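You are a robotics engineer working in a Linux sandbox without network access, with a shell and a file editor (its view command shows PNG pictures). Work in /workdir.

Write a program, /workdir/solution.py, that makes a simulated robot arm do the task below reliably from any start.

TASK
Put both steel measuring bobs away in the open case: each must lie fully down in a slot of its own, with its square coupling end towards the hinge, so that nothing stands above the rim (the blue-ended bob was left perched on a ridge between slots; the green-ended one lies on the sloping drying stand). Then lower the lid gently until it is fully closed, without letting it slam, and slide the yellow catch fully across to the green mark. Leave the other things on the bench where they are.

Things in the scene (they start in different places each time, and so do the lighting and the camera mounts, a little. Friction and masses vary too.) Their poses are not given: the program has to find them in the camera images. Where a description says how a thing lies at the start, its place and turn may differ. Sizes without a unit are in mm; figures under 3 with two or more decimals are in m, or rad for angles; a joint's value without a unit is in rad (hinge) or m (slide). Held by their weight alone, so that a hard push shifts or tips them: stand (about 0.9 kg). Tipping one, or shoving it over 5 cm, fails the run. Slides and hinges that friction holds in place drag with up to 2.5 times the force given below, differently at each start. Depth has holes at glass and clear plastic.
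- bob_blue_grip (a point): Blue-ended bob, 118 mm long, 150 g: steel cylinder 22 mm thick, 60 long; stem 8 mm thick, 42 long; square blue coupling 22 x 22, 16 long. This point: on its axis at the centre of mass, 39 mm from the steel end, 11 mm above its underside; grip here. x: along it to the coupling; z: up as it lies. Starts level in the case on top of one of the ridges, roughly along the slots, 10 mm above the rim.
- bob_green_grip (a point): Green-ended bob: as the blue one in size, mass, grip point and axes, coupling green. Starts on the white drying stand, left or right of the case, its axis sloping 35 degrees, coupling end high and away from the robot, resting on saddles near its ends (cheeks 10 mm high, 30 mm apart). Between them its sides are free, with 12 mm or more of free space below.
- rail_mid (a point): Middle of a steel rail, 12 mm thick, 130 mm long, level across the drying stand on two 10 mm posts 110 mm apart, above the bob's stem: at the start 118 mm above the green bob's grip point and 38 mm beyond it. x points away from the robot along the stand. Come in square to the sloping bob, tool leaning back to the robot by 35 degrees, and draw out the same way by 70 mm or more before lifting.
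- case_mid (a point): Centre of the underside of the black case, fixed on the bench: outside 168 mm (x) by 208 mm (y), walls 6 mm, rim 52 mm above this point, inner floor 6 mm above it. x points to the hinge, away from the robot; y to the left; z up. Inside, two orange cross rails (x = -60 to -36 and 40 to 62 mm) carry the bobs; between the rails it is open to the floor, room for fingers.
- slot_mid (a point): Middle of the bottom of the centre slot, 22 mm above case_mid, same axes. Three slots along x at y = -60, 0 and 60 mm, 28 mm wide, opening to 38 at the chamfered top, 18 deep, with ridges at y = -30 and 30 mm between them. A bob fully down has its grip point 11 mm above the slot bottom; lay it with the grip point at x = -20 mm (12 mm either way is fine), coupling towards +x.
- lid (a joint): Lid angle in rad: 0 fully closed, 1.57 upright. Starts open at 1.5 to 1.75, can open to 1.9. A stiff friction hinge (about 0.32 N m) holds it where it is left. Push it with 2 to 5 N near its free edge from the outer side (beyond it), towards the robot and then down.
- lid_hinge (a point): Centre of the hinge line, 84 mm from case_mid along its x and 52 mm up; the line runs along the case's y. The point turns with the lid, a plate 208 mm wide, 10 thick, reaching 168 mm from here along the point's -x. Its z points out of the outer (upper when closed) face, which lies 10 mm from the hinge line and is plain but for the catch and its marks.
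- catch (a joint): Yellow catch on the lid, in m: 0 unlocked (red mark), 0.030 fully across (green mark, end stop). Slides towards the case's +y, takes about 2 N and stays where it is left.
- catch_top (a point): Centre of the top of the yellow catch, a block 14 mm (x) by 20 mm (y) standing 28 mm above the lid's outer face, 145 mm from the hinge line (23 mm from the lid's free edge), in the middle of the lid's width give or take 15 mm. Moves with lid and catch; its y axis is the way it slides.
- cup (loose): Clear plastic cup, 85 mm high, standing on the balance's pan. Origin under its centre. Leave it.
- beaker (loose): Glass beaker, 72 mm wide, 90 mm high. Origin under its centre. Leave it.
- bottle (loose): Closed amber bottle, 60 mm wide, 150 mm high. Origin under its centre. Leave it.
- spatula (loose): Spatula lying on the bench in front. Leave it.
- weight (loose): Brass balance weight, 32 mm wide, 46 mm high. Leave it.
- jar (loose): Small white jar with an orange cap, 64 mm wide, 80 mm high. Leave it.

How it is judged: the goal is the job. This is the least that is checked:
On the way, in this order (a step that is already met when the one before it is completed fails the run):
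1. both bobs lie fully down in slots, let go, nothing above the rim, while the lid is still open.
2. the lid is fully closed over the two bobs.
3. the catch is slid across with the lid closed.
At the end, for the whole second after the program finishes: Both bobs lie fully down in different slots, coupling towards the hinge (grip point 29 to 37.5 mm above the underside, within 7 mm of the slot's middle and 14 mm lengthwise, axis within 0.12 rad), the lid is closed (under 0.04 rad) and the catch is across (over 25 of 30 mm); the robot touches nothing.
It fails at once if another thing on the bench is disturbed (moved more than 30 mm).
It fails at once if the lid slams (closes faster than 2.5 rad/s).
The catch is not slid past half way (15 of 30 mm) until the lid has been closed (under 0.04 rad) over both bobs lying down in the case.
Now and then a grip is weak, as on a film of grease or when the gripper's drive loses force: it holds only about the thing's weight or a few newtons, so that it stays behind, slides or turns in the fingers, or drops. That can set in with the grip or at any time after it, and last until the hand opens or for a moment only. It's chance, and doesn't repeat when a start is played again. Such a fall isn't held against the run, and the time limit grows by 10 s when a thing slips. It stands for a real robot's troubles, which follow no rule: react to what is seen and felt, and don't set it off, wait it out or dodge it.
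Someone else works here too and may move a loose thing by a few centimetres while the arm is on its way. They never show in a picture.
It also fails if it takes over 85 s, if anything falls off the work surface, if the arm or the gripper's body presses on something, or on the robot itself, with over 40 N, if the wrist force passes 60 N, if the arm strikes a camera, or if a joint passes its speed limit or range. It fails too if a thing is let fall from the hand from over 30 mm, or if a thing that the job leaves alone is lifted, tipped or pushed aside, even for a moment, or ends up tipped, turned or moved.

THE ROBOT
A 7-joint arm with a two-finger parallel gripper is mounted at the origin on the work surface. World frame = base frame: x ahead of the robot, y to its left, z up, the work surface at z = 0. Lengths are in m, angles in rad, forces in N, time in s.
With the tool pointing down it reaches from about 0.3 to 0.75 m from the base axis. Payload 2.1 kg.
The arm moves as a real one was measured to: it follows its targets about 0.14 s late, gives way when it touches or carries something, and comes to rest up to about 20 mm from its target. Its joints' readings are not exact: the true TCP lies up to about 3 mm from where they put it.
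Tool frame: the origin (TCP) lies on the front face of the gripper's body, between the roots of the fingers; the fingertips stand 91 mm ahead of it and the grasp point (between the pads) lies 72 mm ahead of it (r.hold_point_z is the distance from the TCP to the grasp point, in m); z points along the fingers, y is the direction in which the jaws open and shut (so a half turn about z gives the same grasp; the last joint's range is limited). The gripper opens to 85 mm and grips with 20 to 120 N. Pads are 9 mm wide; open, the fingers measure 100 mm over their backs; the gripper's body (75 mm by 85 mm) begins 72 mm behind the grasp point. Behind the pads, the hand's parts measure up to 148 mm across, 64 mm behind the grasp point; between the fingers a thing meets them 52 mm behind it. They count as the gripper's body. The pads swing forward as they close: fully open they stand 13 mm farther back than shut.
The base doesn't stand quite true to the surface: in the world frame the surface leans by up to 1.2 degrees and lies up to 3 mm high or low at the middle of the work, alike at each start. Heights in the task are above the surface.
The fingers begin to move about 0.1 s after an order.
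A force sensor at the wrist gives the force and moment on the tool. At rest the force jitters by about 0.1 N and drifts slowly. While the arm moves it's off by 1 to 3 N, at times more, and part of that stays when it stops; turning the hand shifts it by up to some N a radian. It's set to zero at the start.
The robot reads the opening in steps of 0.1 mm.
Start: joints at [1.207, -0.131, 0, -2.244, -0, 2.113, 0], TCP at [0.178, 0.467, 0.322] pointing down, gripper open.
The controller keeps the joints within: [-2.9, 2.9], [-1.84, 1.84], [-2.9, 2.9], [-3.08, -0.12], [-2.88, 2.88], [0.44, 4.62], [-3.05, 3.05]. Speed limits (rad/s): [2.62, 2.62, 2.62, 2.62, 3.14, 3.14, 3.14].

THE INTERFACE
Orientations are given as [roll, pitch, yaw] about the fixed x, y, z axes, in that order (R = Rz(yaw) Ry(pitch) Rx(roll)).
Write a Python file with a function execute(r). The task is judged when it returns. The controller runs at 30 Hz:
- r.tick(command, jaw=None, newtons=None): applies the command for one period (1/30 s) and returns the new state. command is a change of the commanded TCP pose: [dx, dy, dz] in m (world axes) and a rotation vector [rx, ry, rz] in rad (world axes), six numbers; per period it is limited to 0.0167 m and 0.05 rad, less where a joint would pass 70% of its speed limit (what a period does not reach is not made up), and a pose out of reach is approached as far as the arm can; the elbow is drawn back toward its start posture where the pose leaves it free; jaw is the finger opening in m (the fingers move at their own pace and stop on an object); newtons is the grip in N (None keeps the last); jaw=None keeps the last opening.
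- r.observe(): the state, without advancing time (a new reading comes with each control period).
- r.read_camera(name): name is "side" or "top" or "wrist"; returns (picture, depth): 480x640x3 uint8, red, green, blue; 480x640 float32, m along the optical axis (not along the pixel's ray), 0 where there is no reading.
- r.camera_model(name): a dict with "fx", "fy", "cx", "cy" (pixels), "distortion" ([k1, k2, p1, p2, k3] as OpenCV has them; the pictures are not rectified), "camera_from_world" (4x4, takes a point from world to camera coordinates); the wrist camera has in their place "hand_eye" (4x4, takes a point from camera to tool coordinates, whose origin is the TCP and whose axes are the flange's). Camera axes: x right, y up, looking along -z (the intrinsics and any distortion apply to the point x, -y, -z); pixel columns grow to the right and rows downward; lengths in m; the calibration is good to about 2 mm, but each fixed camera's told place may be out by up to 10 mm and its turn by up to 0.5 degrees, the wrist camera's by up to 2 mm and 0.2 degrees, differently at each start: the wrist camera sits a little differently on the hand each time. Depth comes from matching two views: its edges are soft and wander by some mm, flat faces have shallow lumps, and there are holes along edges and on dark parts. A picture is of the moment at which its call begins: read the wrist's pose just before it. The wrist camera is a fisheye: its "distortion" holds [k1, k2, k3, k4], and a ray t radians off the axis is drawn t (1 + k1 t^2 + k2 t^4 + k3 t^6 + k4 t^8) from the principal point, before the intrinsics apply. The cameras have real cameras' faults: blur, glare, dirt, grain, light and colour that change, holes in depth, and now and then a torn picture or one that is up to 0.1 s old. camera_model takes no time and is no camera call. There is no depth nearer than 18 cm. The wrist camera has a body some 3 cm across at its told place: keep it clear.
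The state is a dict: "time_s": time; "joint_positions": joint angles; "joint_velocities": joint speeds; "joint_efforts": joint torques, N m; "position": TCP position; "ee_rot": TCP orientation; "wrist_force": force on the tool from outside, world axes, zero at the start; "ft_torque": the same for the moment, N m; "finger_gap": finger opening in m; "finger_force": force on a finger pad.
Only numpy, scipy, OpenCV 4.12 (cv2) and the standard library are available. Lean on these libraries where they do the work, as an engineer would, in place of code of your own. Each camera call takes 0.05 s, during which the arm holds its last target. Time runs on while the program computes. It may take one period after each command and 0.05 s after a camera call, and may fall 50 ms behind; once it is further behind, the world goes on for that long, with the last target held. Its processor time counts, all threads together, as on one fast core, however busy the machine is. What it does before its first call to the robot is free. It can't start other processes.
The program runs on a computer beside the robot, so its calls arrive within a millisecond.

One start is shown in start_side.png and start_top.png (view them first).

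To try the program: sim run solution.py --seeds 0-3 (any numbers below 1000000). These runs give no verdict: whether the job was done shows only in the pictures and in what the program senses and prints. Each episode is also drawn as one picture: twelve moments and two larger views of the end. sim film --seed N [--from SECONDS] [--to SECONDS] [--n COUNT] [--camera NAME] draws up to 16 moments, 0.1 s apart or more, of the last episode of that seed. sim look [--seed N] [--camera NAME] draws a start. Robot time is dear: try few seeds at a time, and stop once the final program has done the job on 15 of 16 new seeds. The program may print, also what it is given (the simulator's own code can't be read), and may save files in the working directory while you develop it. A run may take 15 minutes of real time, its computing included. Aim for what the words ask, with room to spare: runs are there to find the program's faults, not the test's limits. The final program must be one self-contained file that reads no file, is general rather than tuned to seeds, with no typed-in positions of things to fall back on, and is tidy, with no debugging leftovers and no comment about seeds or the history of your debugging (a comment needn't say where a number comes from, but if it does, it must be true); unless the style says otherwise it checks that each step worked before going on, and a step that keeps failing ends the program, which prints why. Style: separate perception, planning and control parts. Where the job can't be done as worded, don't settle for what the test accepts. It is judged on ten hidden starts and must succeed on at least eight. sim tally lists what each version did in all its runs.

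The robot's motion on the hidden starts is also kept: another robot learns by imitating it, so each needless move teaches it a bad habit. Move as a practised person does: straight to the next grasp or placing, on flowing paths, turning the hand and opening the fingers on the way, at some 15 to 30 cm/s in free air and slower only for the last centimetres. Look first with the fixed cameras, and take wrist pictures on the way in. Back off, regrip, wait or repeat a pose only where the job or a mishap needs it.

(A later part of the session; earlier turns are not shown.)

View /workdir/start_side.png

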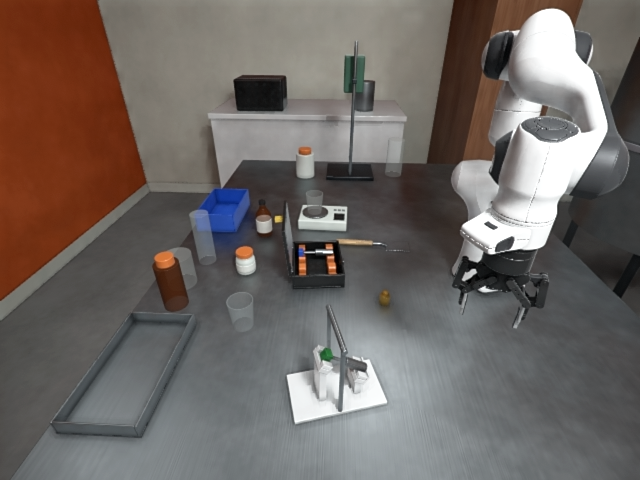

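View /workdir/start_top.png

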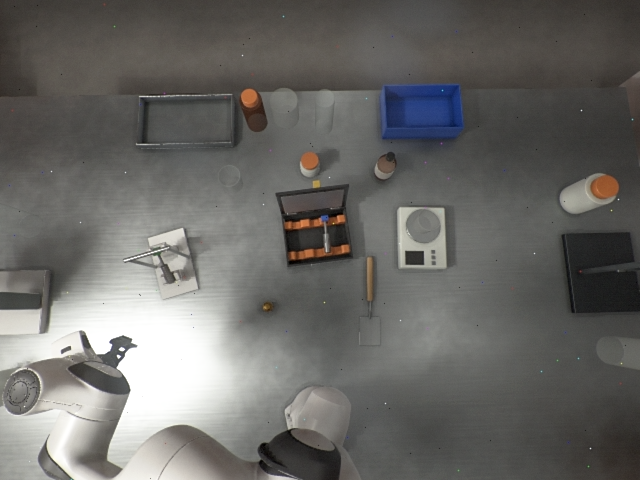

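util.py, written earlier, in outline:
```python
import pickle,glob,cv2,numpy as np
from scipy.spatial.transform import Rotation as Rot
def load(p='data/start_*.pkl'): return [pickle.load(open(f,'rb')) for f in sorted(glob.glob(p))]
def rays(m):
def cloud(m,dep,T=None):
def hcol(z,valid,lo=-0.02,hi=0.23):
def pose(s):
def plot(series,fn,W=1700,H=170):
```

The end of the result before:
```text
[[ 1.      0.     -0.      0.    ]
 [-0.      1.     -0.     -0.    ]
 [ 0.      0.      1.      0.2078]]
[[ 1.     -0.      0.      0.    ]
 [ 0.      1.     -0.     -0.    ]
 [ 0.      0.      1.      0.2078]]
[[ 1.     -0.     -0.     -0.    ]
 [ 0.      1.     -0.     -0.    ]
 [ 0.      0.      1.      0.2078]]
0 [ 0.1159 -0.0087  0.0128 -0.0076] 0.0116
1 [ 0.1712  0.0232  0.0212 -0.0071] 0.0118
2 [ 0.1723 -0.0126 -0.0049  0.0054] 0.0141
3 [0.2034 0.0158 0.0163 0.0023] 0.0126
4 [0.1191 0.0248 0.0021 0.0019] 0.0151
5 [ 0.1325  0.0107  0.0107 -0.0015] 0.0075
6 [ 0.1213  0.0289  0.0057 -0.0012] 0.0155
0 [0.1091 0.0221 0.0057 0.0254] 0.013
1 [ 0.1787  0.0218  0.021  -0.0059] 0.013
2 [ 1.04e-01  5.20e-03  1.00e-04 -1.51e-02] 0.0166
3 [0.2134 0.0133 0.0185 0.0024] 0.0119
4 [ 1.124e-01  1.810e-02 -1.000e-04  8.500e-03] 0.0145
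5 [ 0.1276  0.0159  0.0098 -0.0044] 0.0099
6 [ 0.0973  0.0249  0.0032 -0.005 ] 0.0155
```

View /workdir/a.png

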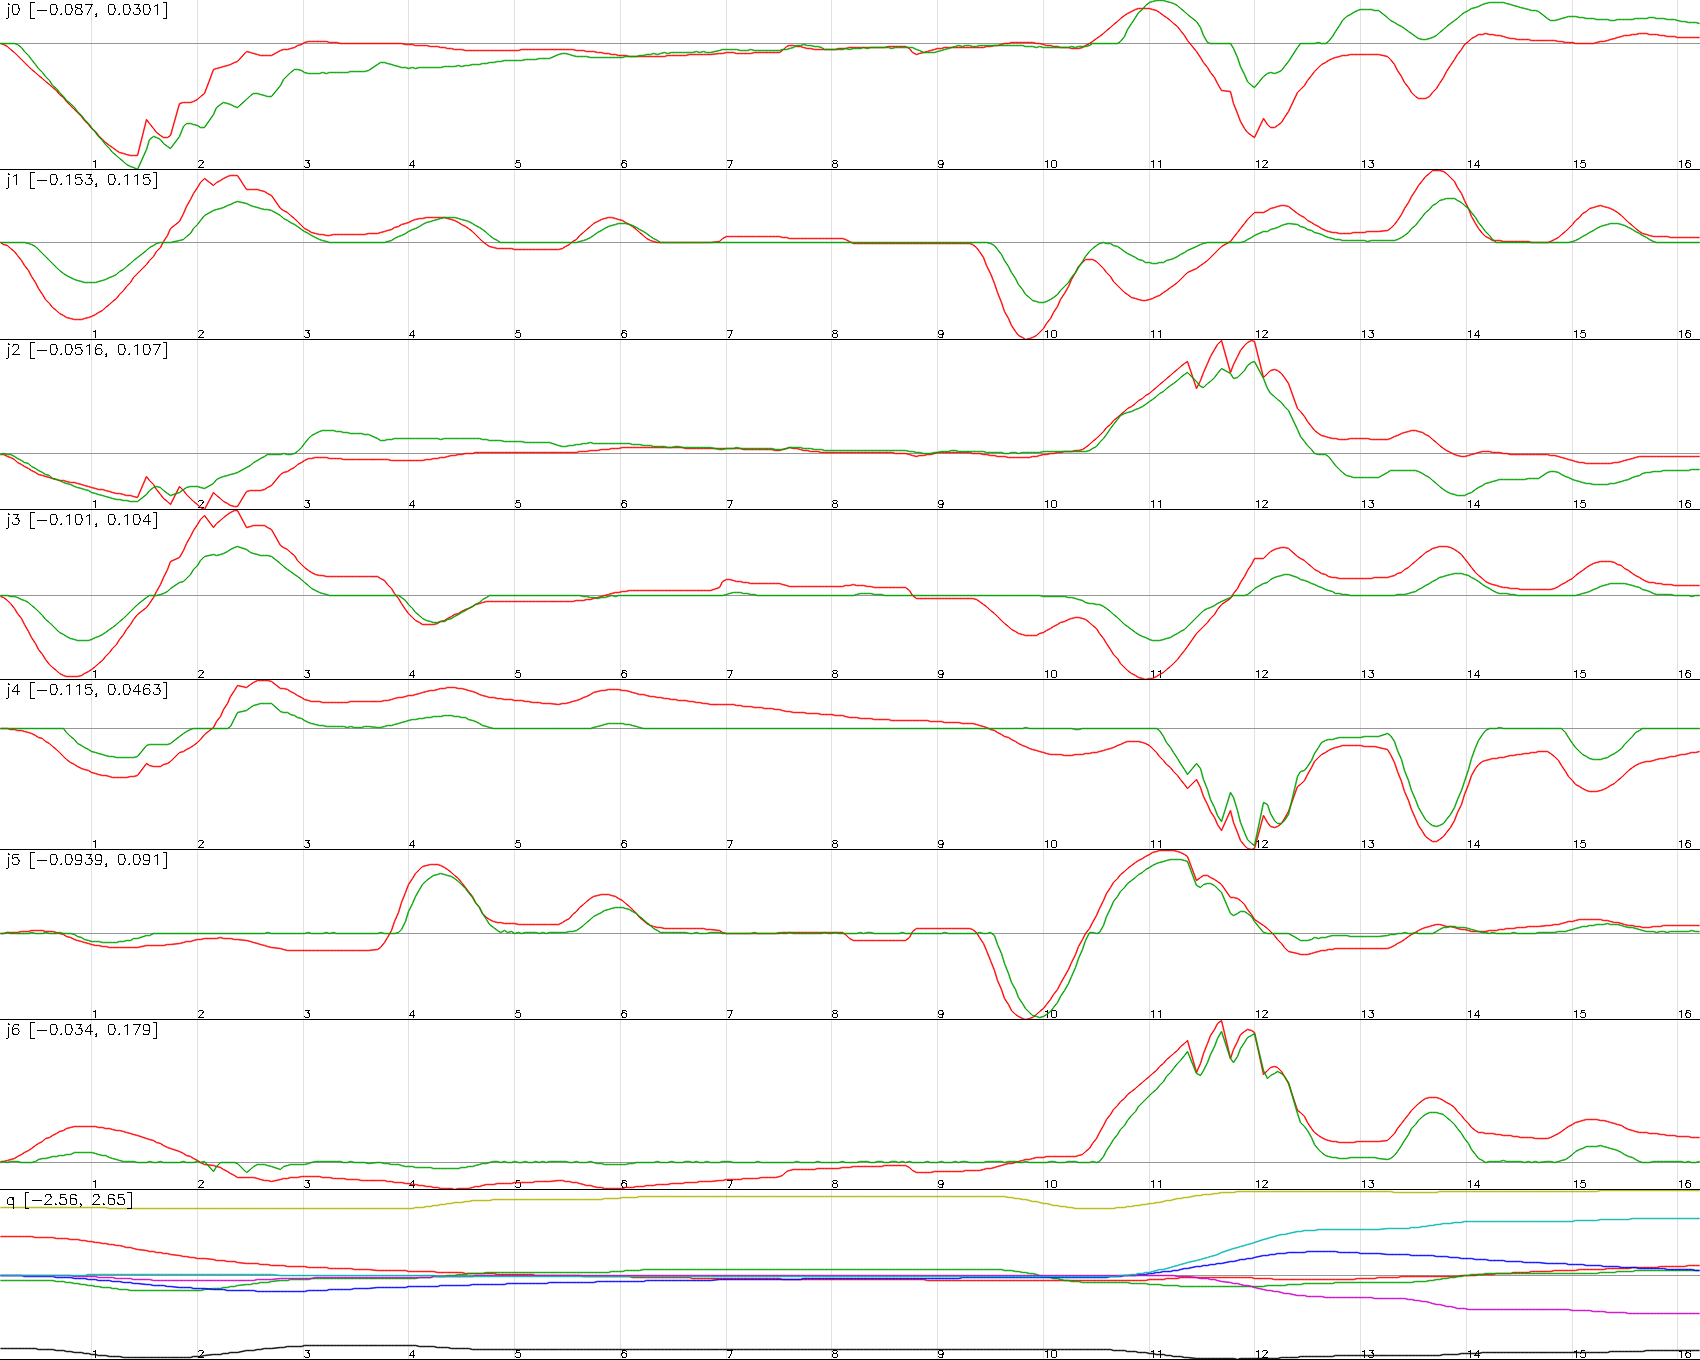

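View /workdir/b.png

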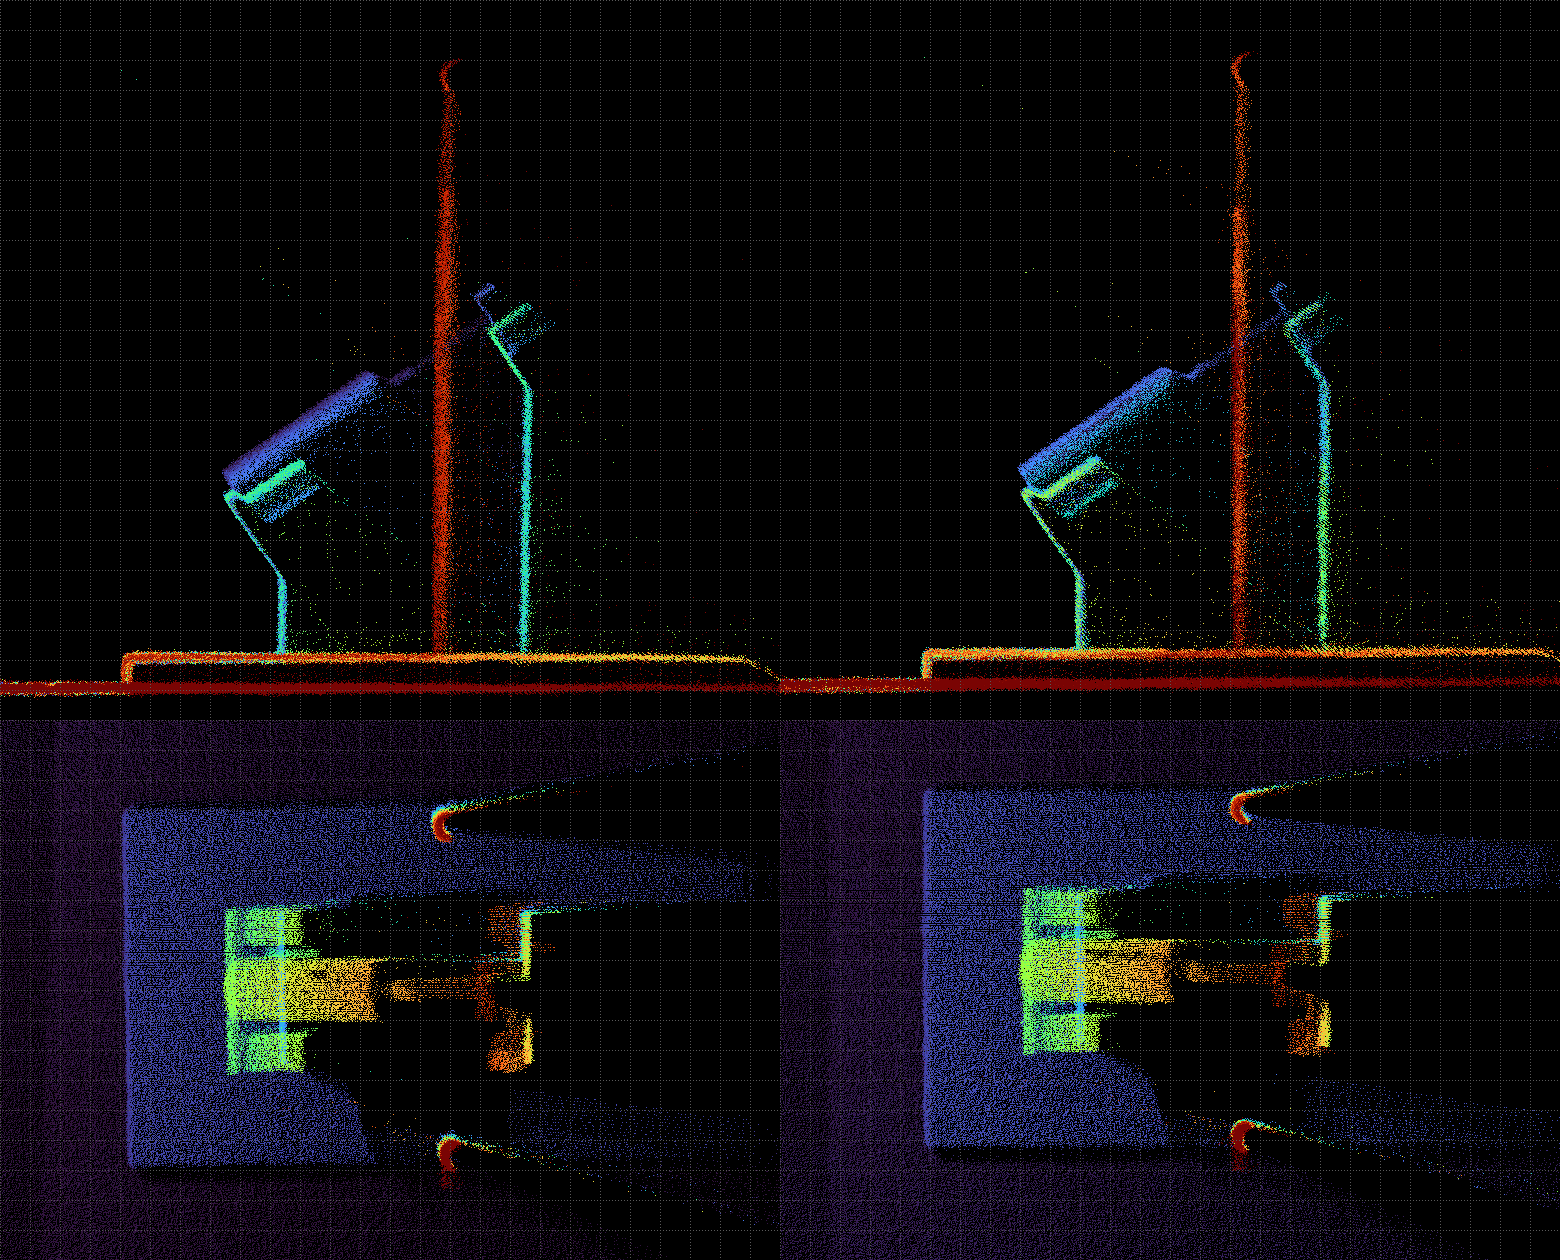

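```bash
cd /workdir; cat > armsim.py <<'E'
from util import *
MASS=[4.97,.65,3.23,3.59,1.23,1.67,2.0]
COM=[(0,0,-.05),(0,-.029,0),(.027,.039,-.067),(-.053,.104,.027),(-.012,.041,-.038),(.06,-.014,-.01),(0,0,.13)]
IN=[.03,.015,.03,.025,.025,.004,.006]
def mass(q):
    T=np.eye(4);Z=[];O=[];M=np.zeros((7,7))
    for i,((a,d,al),t) in enumerate(zip(DH,q)):
        ca,sa,c,s=np.cos(al),np.sin(al),np.cos(t),np.sin(t)
        T=T@np.array([[c,-s,0,a],[s*ca,c*ca,-sa,-d*sa],[s*sa,c*sa,ca,d*ca],[0,0,0,1]]); Z.append(T[:3,2]);O.append(T[:3,3])
        p=T[:3,:3]@COM[i]+T[:3,3]; z=np.array(Z); Jv=np.cross(z,p-np.array(O)); M[:i+1,:i+1]+=MASS[i]*Jv@Jv.T+IN[i]*z@z.T
    return M
Q0=np.array([1.207,-.131,0,-2.244,0,2.113,0])
KQ=np.diag([40,30,50,25,35,25,10.]);DQ=np.diag([4,6,5,5,3,2,1.])
class Sim:
    def __init__(s,x):
        s.x=x; s.q=Q0.copy(); s.qd=Q0.copy(); s.v=np.zeros(7); s.T=fk(Q0,.2078)[0]; s.t=0; s.prev=s.qd.copy()
    def tick(s,c):
        x=s.x; s.T[:3,3]+=c[:3]; s.T[:3,:3]=Rot.from_rotvec(c[3:]).as_matrix()@s.T[:3,:3]; s.prev=s.qd.copy()
        for k in range(2):
            T,J=fk(s.qd,.2078); e=np.r_[s.T[:3,3]-T[:3,3],Rot.from_matrix(s.T[:3,:3]@T[:3,:3].T).as_rotvec()]; Ji=np.linalg.pinv(J)
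            s.qd=s.qd+Ji@e+(k==0)*x[12]*(np.eye(7)-Ji@J)@(Q0-s.qd)
        return s.run(1/30,True)
    def run(s,dt,new=False):
        x=s.x; J=fk(s.q,.107)[1]; K=J.T@np.diag([x[7]]*3+[x[8]]*3)@J+KQ; Dm=J.T@np.diag([x[9]]*3+[x[10]]*3)@J+DQ; M=mass(s.q)+np.eye(7)*x[11]
        n=max(1,round(dt*120)); h=dt/n; A=M+h*Dm
        for i in range(n):
            qd=s.prev+(s.qd-s.prev)*(i+1)/n if new else s.qd
            b=M@s.v+h*K@(qd-s.q); v=s.v.copy()
            for it in range(4): v=np.linalg.solve(A+np.diag(h*x[:7]/np.maximum(abs(v),2e-3 if it else 2e-2)),b)
            s.v=v; s.q=s.q+h*v
        s.t+=dt; return fk(s.q,.2078)[0]
if __name__=='__main__':
    from scipy.optimize import least_squares
    D=load('data/probe_*')
    def res(lx,out=None):
        R=[]
        for d in D:
            S=Sim(np.exp(lx)); tp=None; E=[]
            for s,cp,cr in d['L']:
                if tp and s['time_s']-tp>.05: S.run(s['time_s']-tp-1/30)
                tp=s['time_s']; T=S.tick(np.r_[cp-S.T[:3,3],(Rot.from_rotvec(cr)*Rot.from_matrix(S.T[:3,:3]).inv()).as_rotvec()]); P=pose(s)
                E.append(np.r_[(T-P)[:3,3]*1e3,Rot.from_matrix(T[:3,:3]@P[:3,:3].T).as_rotvec()*200,(S.q-s['joint_positions'])[2]*10])
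            R.append(np.array(E))
        if out: print([r.std(0).round(2) for r in R])
        return np.vstack(R).ravel()
    x0=np.log([.5,1,.6,.8,.8,.3,.4,400,15,37,2,.1,.02]); res(x0,1)
    o=least_squares(res,x0,diff_step=None,x_scale=1,max_nfev=10,jac=lambda x:(lambda r0:np.array([(res(x+.03*e)-r0)/.03 for e in np.eye(len(x))]).T)(res(x)))
    print(np.exp(o.x).round(3).tolist()); res(o.x,1); np.save('simx.npy',np.exp(o.x))
E
time OMP_NUM_THREADS=1 python armsim.py
```

```text
[array([2.71, 4.36, 2.71, 2.08, 1.66, 1.37, 1.98]), array([2.81, 3.9 , 4.07, 2.32, 2.14, 1.4 , 3.83])]
[0.559, 0.609, 0.739, 1.009, 1.433, 0.689, 0.553, 312.835, 24.725, 39.304, 4.078, 0.292, 0.008]
[array([2.04, 2.09, 2.23, 1.6 , 1.37, 1.06, 1.89]), array([2.32, 1.85, 3.73, 1.88, 2.  , 0.88, 3.85])]

real	3m39.455s
user	3m38.487s
sys	0m0.264s
```

```bash
cd /workdir; cat > tune.py <<'E'
from armsim import *
from multiprocessing import Pool
X=np.load('simx.npy'); H=.075
def tool(p,yaw,lean=0):
    T=np.eye(4); T[:3,:3]=(Rot.from_euler('z',yaw)*Rot.from_euler('y',-lean)*Rot.from_euler('x',np.pi)).as_matrix(); T[:3,3]=p; return T
def back(T,d): T=T.copy(); T[:3,3]-=T[:3,2]*d; return T
def err(A,B): return np.r_[A[:3,3]-B[:3,3],Rot.from_matrix(A[:3,:3]@B[:3,:3].T).as_rotvec()]
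def add(T,e): T=T.copy(); T[:3,3]+=e[:3]; T[:3,:3]=Rot.from_rotvec(e[3:]).as_matrix()@T[:3,:3]; return T
def run(a):
    kp,ki,kpr,kir,ff,lag=a
    S=Sim(X); P=back(S.T,-H); G=tool([.52,-.05,.05],-.15); St=tool([.5,.33,.086],.2,.61); G2=tool([.52,-.02,.033],-.15)
    W=[(back(G,.2),.28,0),(back(G,.05),.16,0),(G,.07,1),(back(G,.02),.08,0),(tool([.47,0,.2],-.1,.2),.25,0),(back(St,.2),.28,0),(back(St,.05),.16,0),(St,.07,1),(back(St,.02),.07,0),(back(St,.11),.15,0),(back(G2,.12),.25,0),(back(G2,.04),.16,0),(G2,.06,1)]
    raw=[P];marks=[]
    for T,v,stop in W:
        e=err(T,raw[-1]); n=int(max(np.linalg.norm(e[:3])/v,np.linalg.norm(e[3:])/.9)*30)+1; b=raw[-1]; raw+=[add(b,e*(i+1)/n) for i in range(n)]
        if stop: marks.append((len(raw),T)); raw+=[T]*28
    raw=np.array([P]*12+raw); w=np.hanning(14)[1:-1]; w/=w.sum(); ref=[]
    for i in range(len(raw)-12):
        T=np.tensordot(w,raw[i+1:i+13],1); u,_,v=np.linalg.svd(T[:3,:3]); T[:3,:3]=u@v; ref.append(T)
    I=np.zeros(6); M=[]; E=[]; KP=np.r_[[kp]*3,[kpr]*3]; KI=np.r_[[ki]*3,[kir]*3]
    for i,T in enumerate(ref):
        e=err(ref[max(i-lag,0)],P); I+=KI*e/30; c=KP*e+I
        if ff:
            J=fk(S.q,.2078+H)[1]; v=np.linalg.pinv(J)@err(T,ref[max(i-1,0)])*30
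            c+=ff*J@(np.array([-.02,.04,-.02,.06,-.03,-.01,-.03])*v+np.array([.008,.015,.008,.014,.02,.011,.025])*np.tanh(v/.03))
        P=back(S.tick(err(back(add(T,c),H),S.T)),-H); M.append(P); E.append(e)
    out=[]
    for k,T in marks:
        loc=np.array([(m[:3,3]-T[:3,3])@T[:3,:3] for m in M[k-15:k+65]])*1e3; near=loc[:,2]>-25
        out+=[np.hypot(*loc[near,:2].T).max(),loc[:,2].max(),np.linalg.norm(loc[15+16]),np.linalg.norm(loc[15+26]),np.linalg.norm(err(M[k+16],T)[3:])*100]
    return a,np.round(out,1).tolist(),(np.abs(E).max(0)[:3]*1e3).round(1)
for r in Pool(4).map(run,[(0,0,0,0,0,4),(0,3,0,3,0,4),(.7,4,.5,3,0,4),(1.2,6,1,5,0,4),(2,8,1,5,0,4),(0,0,0,0,1,4),(.7,4,.5,3,1,4),(1.2,6,1,5,1,4),(1.2,3,1,3,1,4),(2,6,1,4,1,4),(1.2,6,1,5,.6,4),(1.2,4,1,4,1,5)]): print(*r)
E
OMP_NUM_THREADS=1 python tune.py
```

```text
(0, 0, 0, 0, 0, 4) [4.8, -2.6, 3.3, 3.1, 1.9, 5.2, -2.4, 5.7, 4.9, 1.3, 4.4, -2.6, 5.2, 4.8, 1.8] [17.7 20.5 15.1]
(0, 3, 0, 3, 0, 4) [6.9, 3.7, 4.1, 3.4, 0.3, 6.2, 4.4, 4.1, 4.4, 0.6, 6.3, 3.1, 2.7, 3.2, 0.4] [16.9 17.5 16.2]
(0.7, 4, 0.5, 3, 0, 4) [2.9, 4.8, 4.7, 1.5, 0.5, 3.5, 4.8, 4.8, 4.3, 0.5, 2.6, 4.5, 4.2, 1.6, 0.5] [ 9.5 13.4 10.1]
(1.2, 6, 1, 5, 0, 4) [1.9, 4.1, 2.5, 0.8, 0.3, 4.1, 5.3, 4.6, 2.5, 0.5, 3.5, 3.3, 2.5, 1.3, 0.3] [ 9.  11.1  8.8]
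(2, 8, 1, 5, 0, 4) [2.8, 2.0, 1.4, 0.6, 0.5, 3.0, 2.9, 3.2, 1.7, 0.5, 2.5, 1.6, 1.0, 1.1, 0.2] [6.8 8.9 7.4]
(0, 0, 0, 0, 1, 4) [8.0, 1.7, 5.0, 4.3, 1.7, 4.9, 0.2, 4.0, 4.1, 1.1, 6.9, 0.8, 5.6, 5.0, 1.6] [12.8 10.2 11. ]
(0.7, 4, 0.5, 3, 1, 4) [4.4, 0.0, 2.4, 2.4, 0.7, 3.6, 1.8, 3.0, 0.5, 0.7, 3.4, 0.8, 1.0, 1.3, 0.4] [9.4 8.9 8.3]
(1.2, 6, 1, 5, 1, 4) [2.2, 0.5, 1.9, 1.8, 0.6, 3.1, 2.5, 1.6, 1.5, 0.3, 3.4, 0.8, 1.2, 1.3, 0.4] [7.4 7.1 7.5]
(1.2, 3, 1, 3, 1, 4) [3.3, -0.5, 2.8, 2.8, 0.6, 3.4, 2.1, 1.9, 0.7, 0.6, 2.7, 0.5, 0.9, 1.2, 0.2] [7.3 6.9 7.1]
(2, 6, 1, 4, 1, 4) [2.4, -0.9, 1.6, 1.4, 0.5, 2.5, 1.5, 0.8, 0.2, 0.3, 2.1, -0.1, 1.0, 1.2, 0.2] [5.9 6.6 6.3]
(1.2, 6, 1, 5, 0.6, 4) [2.0, 1.9, 0.7, 1.0, 0.4, 2.8, 3.6, 2.6, 2.3, 0.4, 3.5, 1.7, 1.1, 0.7, 0.2] [4.9 7.4 6.9]
(1.2, 4, 1, 4, 1, 5) [3.5, -1.8, 2.8, 2.4, 0.4, 3.5, 0.4, 1.5, 0.3, 0.6, 3.1, -1.1, 1.6, 1.5, 0.2] [9.8 5.8 9.8]
```

```bash
cd /workdir; cat > v6.py <<'E'
from util import *
D=load(); A=[]
for d in D:
    T=pose(d['s'])
    for cam in('side',):
        im,dep=d[cam][0]; P=cloud(d[cam+'_m'],dep)[dep>0]; P=(P-T[:3,3])@T[:3,:3]; P=P[(abs(P[:,:2]).max(1)<.16)&(P[:,2]>-.28)&(P[:,2]<.11)]
        k=(P[:,2]>-.03)&(P[:,2]<.06); 
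        if len(A)<1: A.append(P)
P=np.vstack(A); ims=[]
for a,b,c in((0,2,1),(1,2,0),(0,1,2)):
    im=np.zeros((800,640,3),np.uint8); o=np.argsort(P[:,c]*(1 if c==0 else 1)); col=hcol(P[o,c][:,None],np.ones((len(P),1),bool),-.25 if c==2 else -.1,.1)[:,0]
    for p,cc in zip(P[o],col): cv2.circle(im,(int((p[a]+.16)*2000),int((p[b]+.28)*2000)),1,cc.tolist(),-1)
    im[::40,::3]=90; im[::3,::40]=90; im[560,:]=200; im[:,320]=200; ims.append(im)
d=load('data/probe_*')[1]; cx,cy,b=d['case']; Pts=[]
for tag,s,(im,dep) in d['F']:
    if tag=='case': Pts.append(cloud(d['m'],dep,pose(s)@d['m']['hand_eye'])[dep>0.2])
P=np.vstack(Pts); P[:,2]-=-.004*(P[:,0]-.55)+.02*P[:,1]; P=(P-[cx,cy,0])@Rot.from_euler('z',b).as_matrix()
P=P[(abs(P[:,0])<.115)&(abs(P[:,1])<.115)&(P[:,2]>-.01)&(P[:,2]<.08)]
a=np.zeros((400,1920,3),np.uint8)
Q=P[(P[:,0]>-.06)&(P[:,0]<-.045)]; a[((.085-Q[:,2])*4000).astype(int),((Q[:,1]+.12)*4000).astype(int)]=255
Q=P[abs(P[:,1])<.045]; a[((.085-Q[:,2])*4000).astype(int),960+((Q[:,0]+.12)*4000).astype(int)]=255
a[20::40,::3]=90; a[::3,::40]=90
cv2.imwrite('a.png',np.vstack([np.hstack(ims),a]))
E
python v6.py
```

View /workdir/a.png

View /workdir/pics/film_14_3.png

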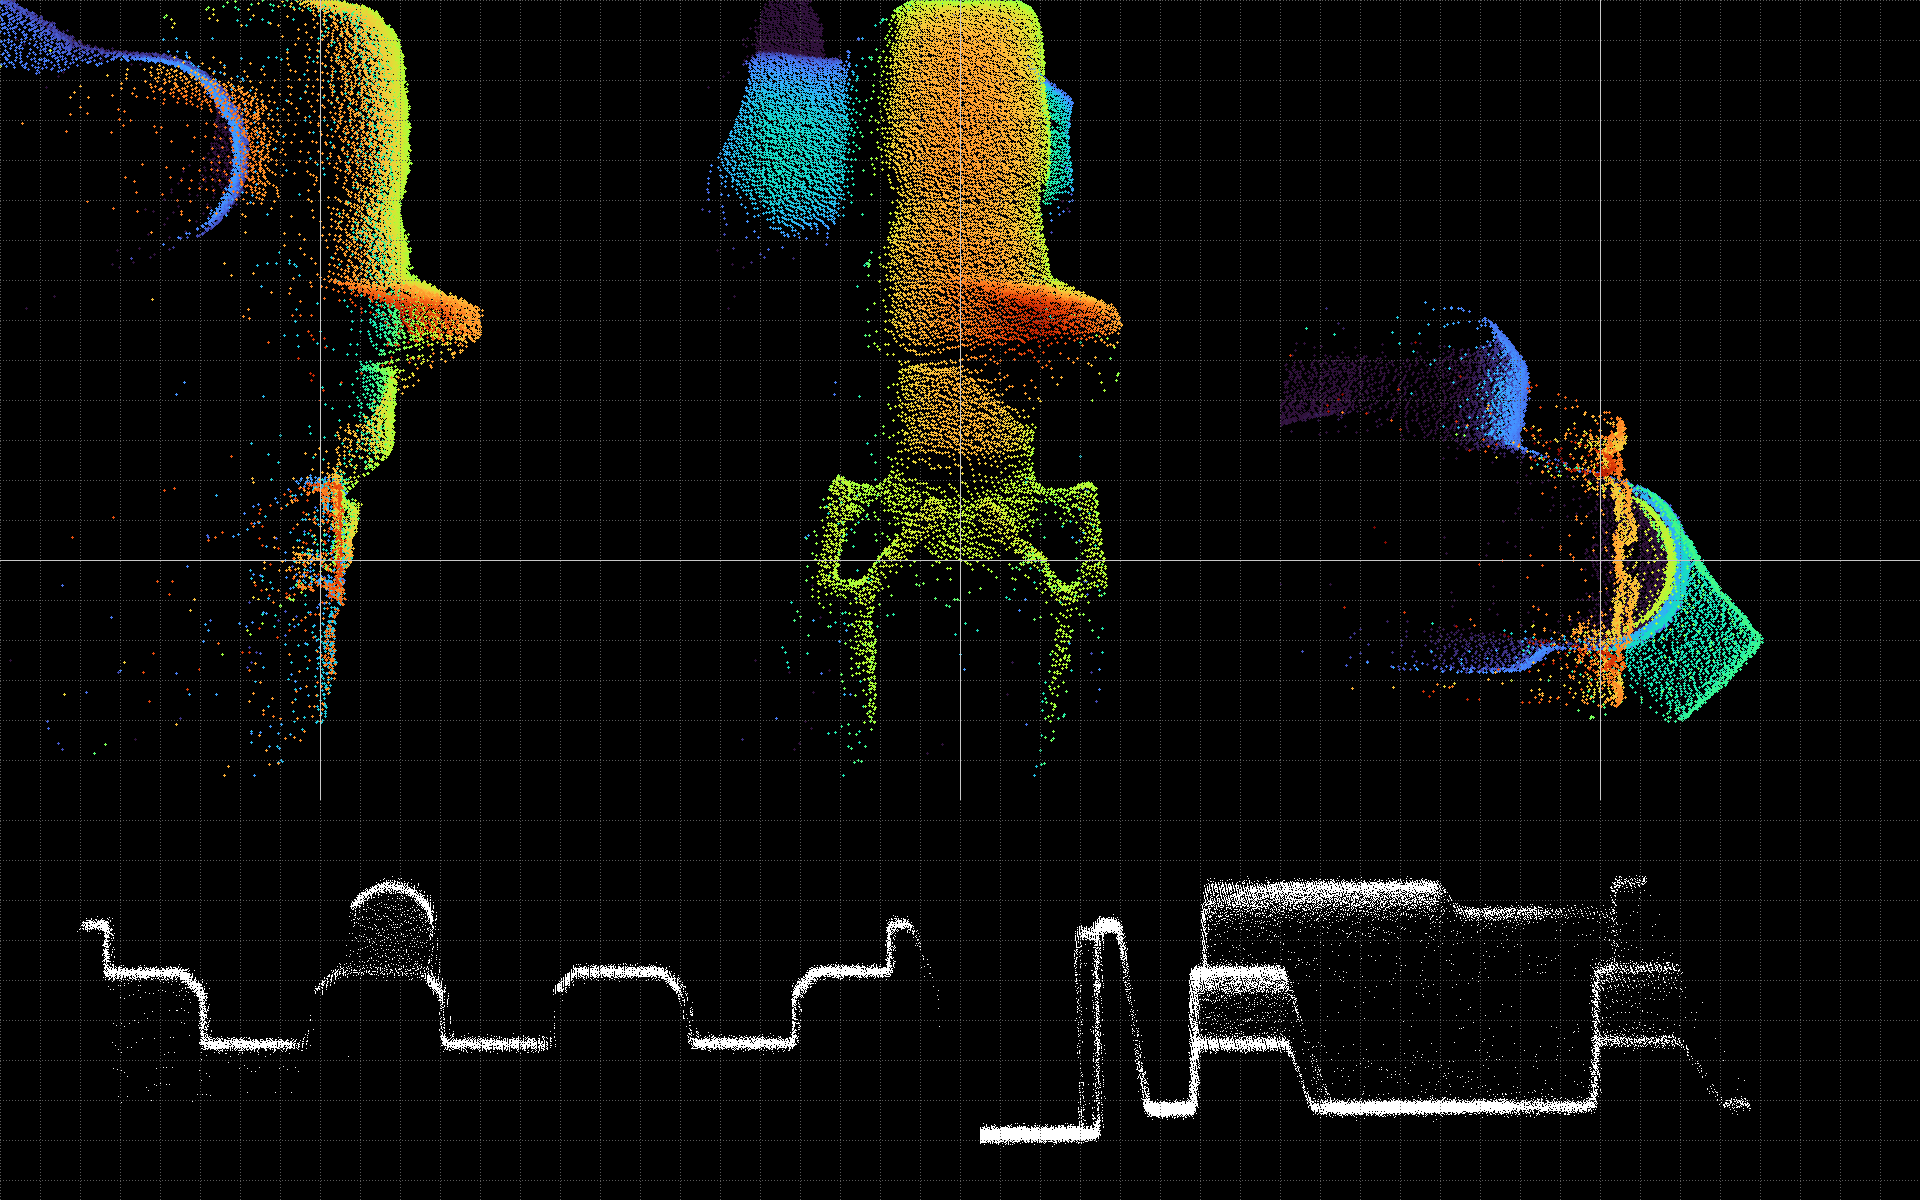

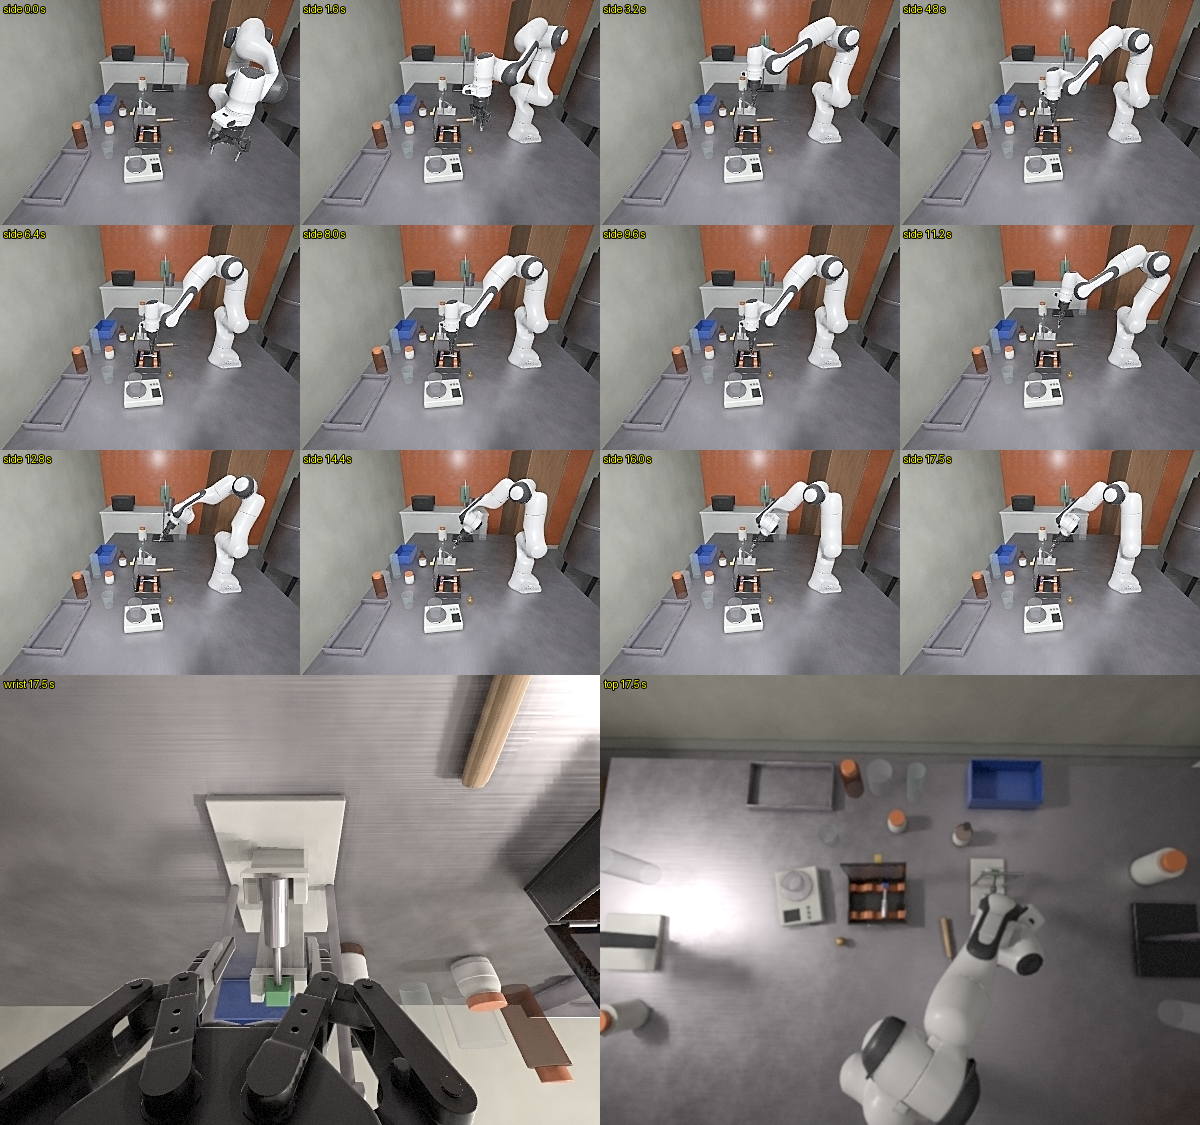

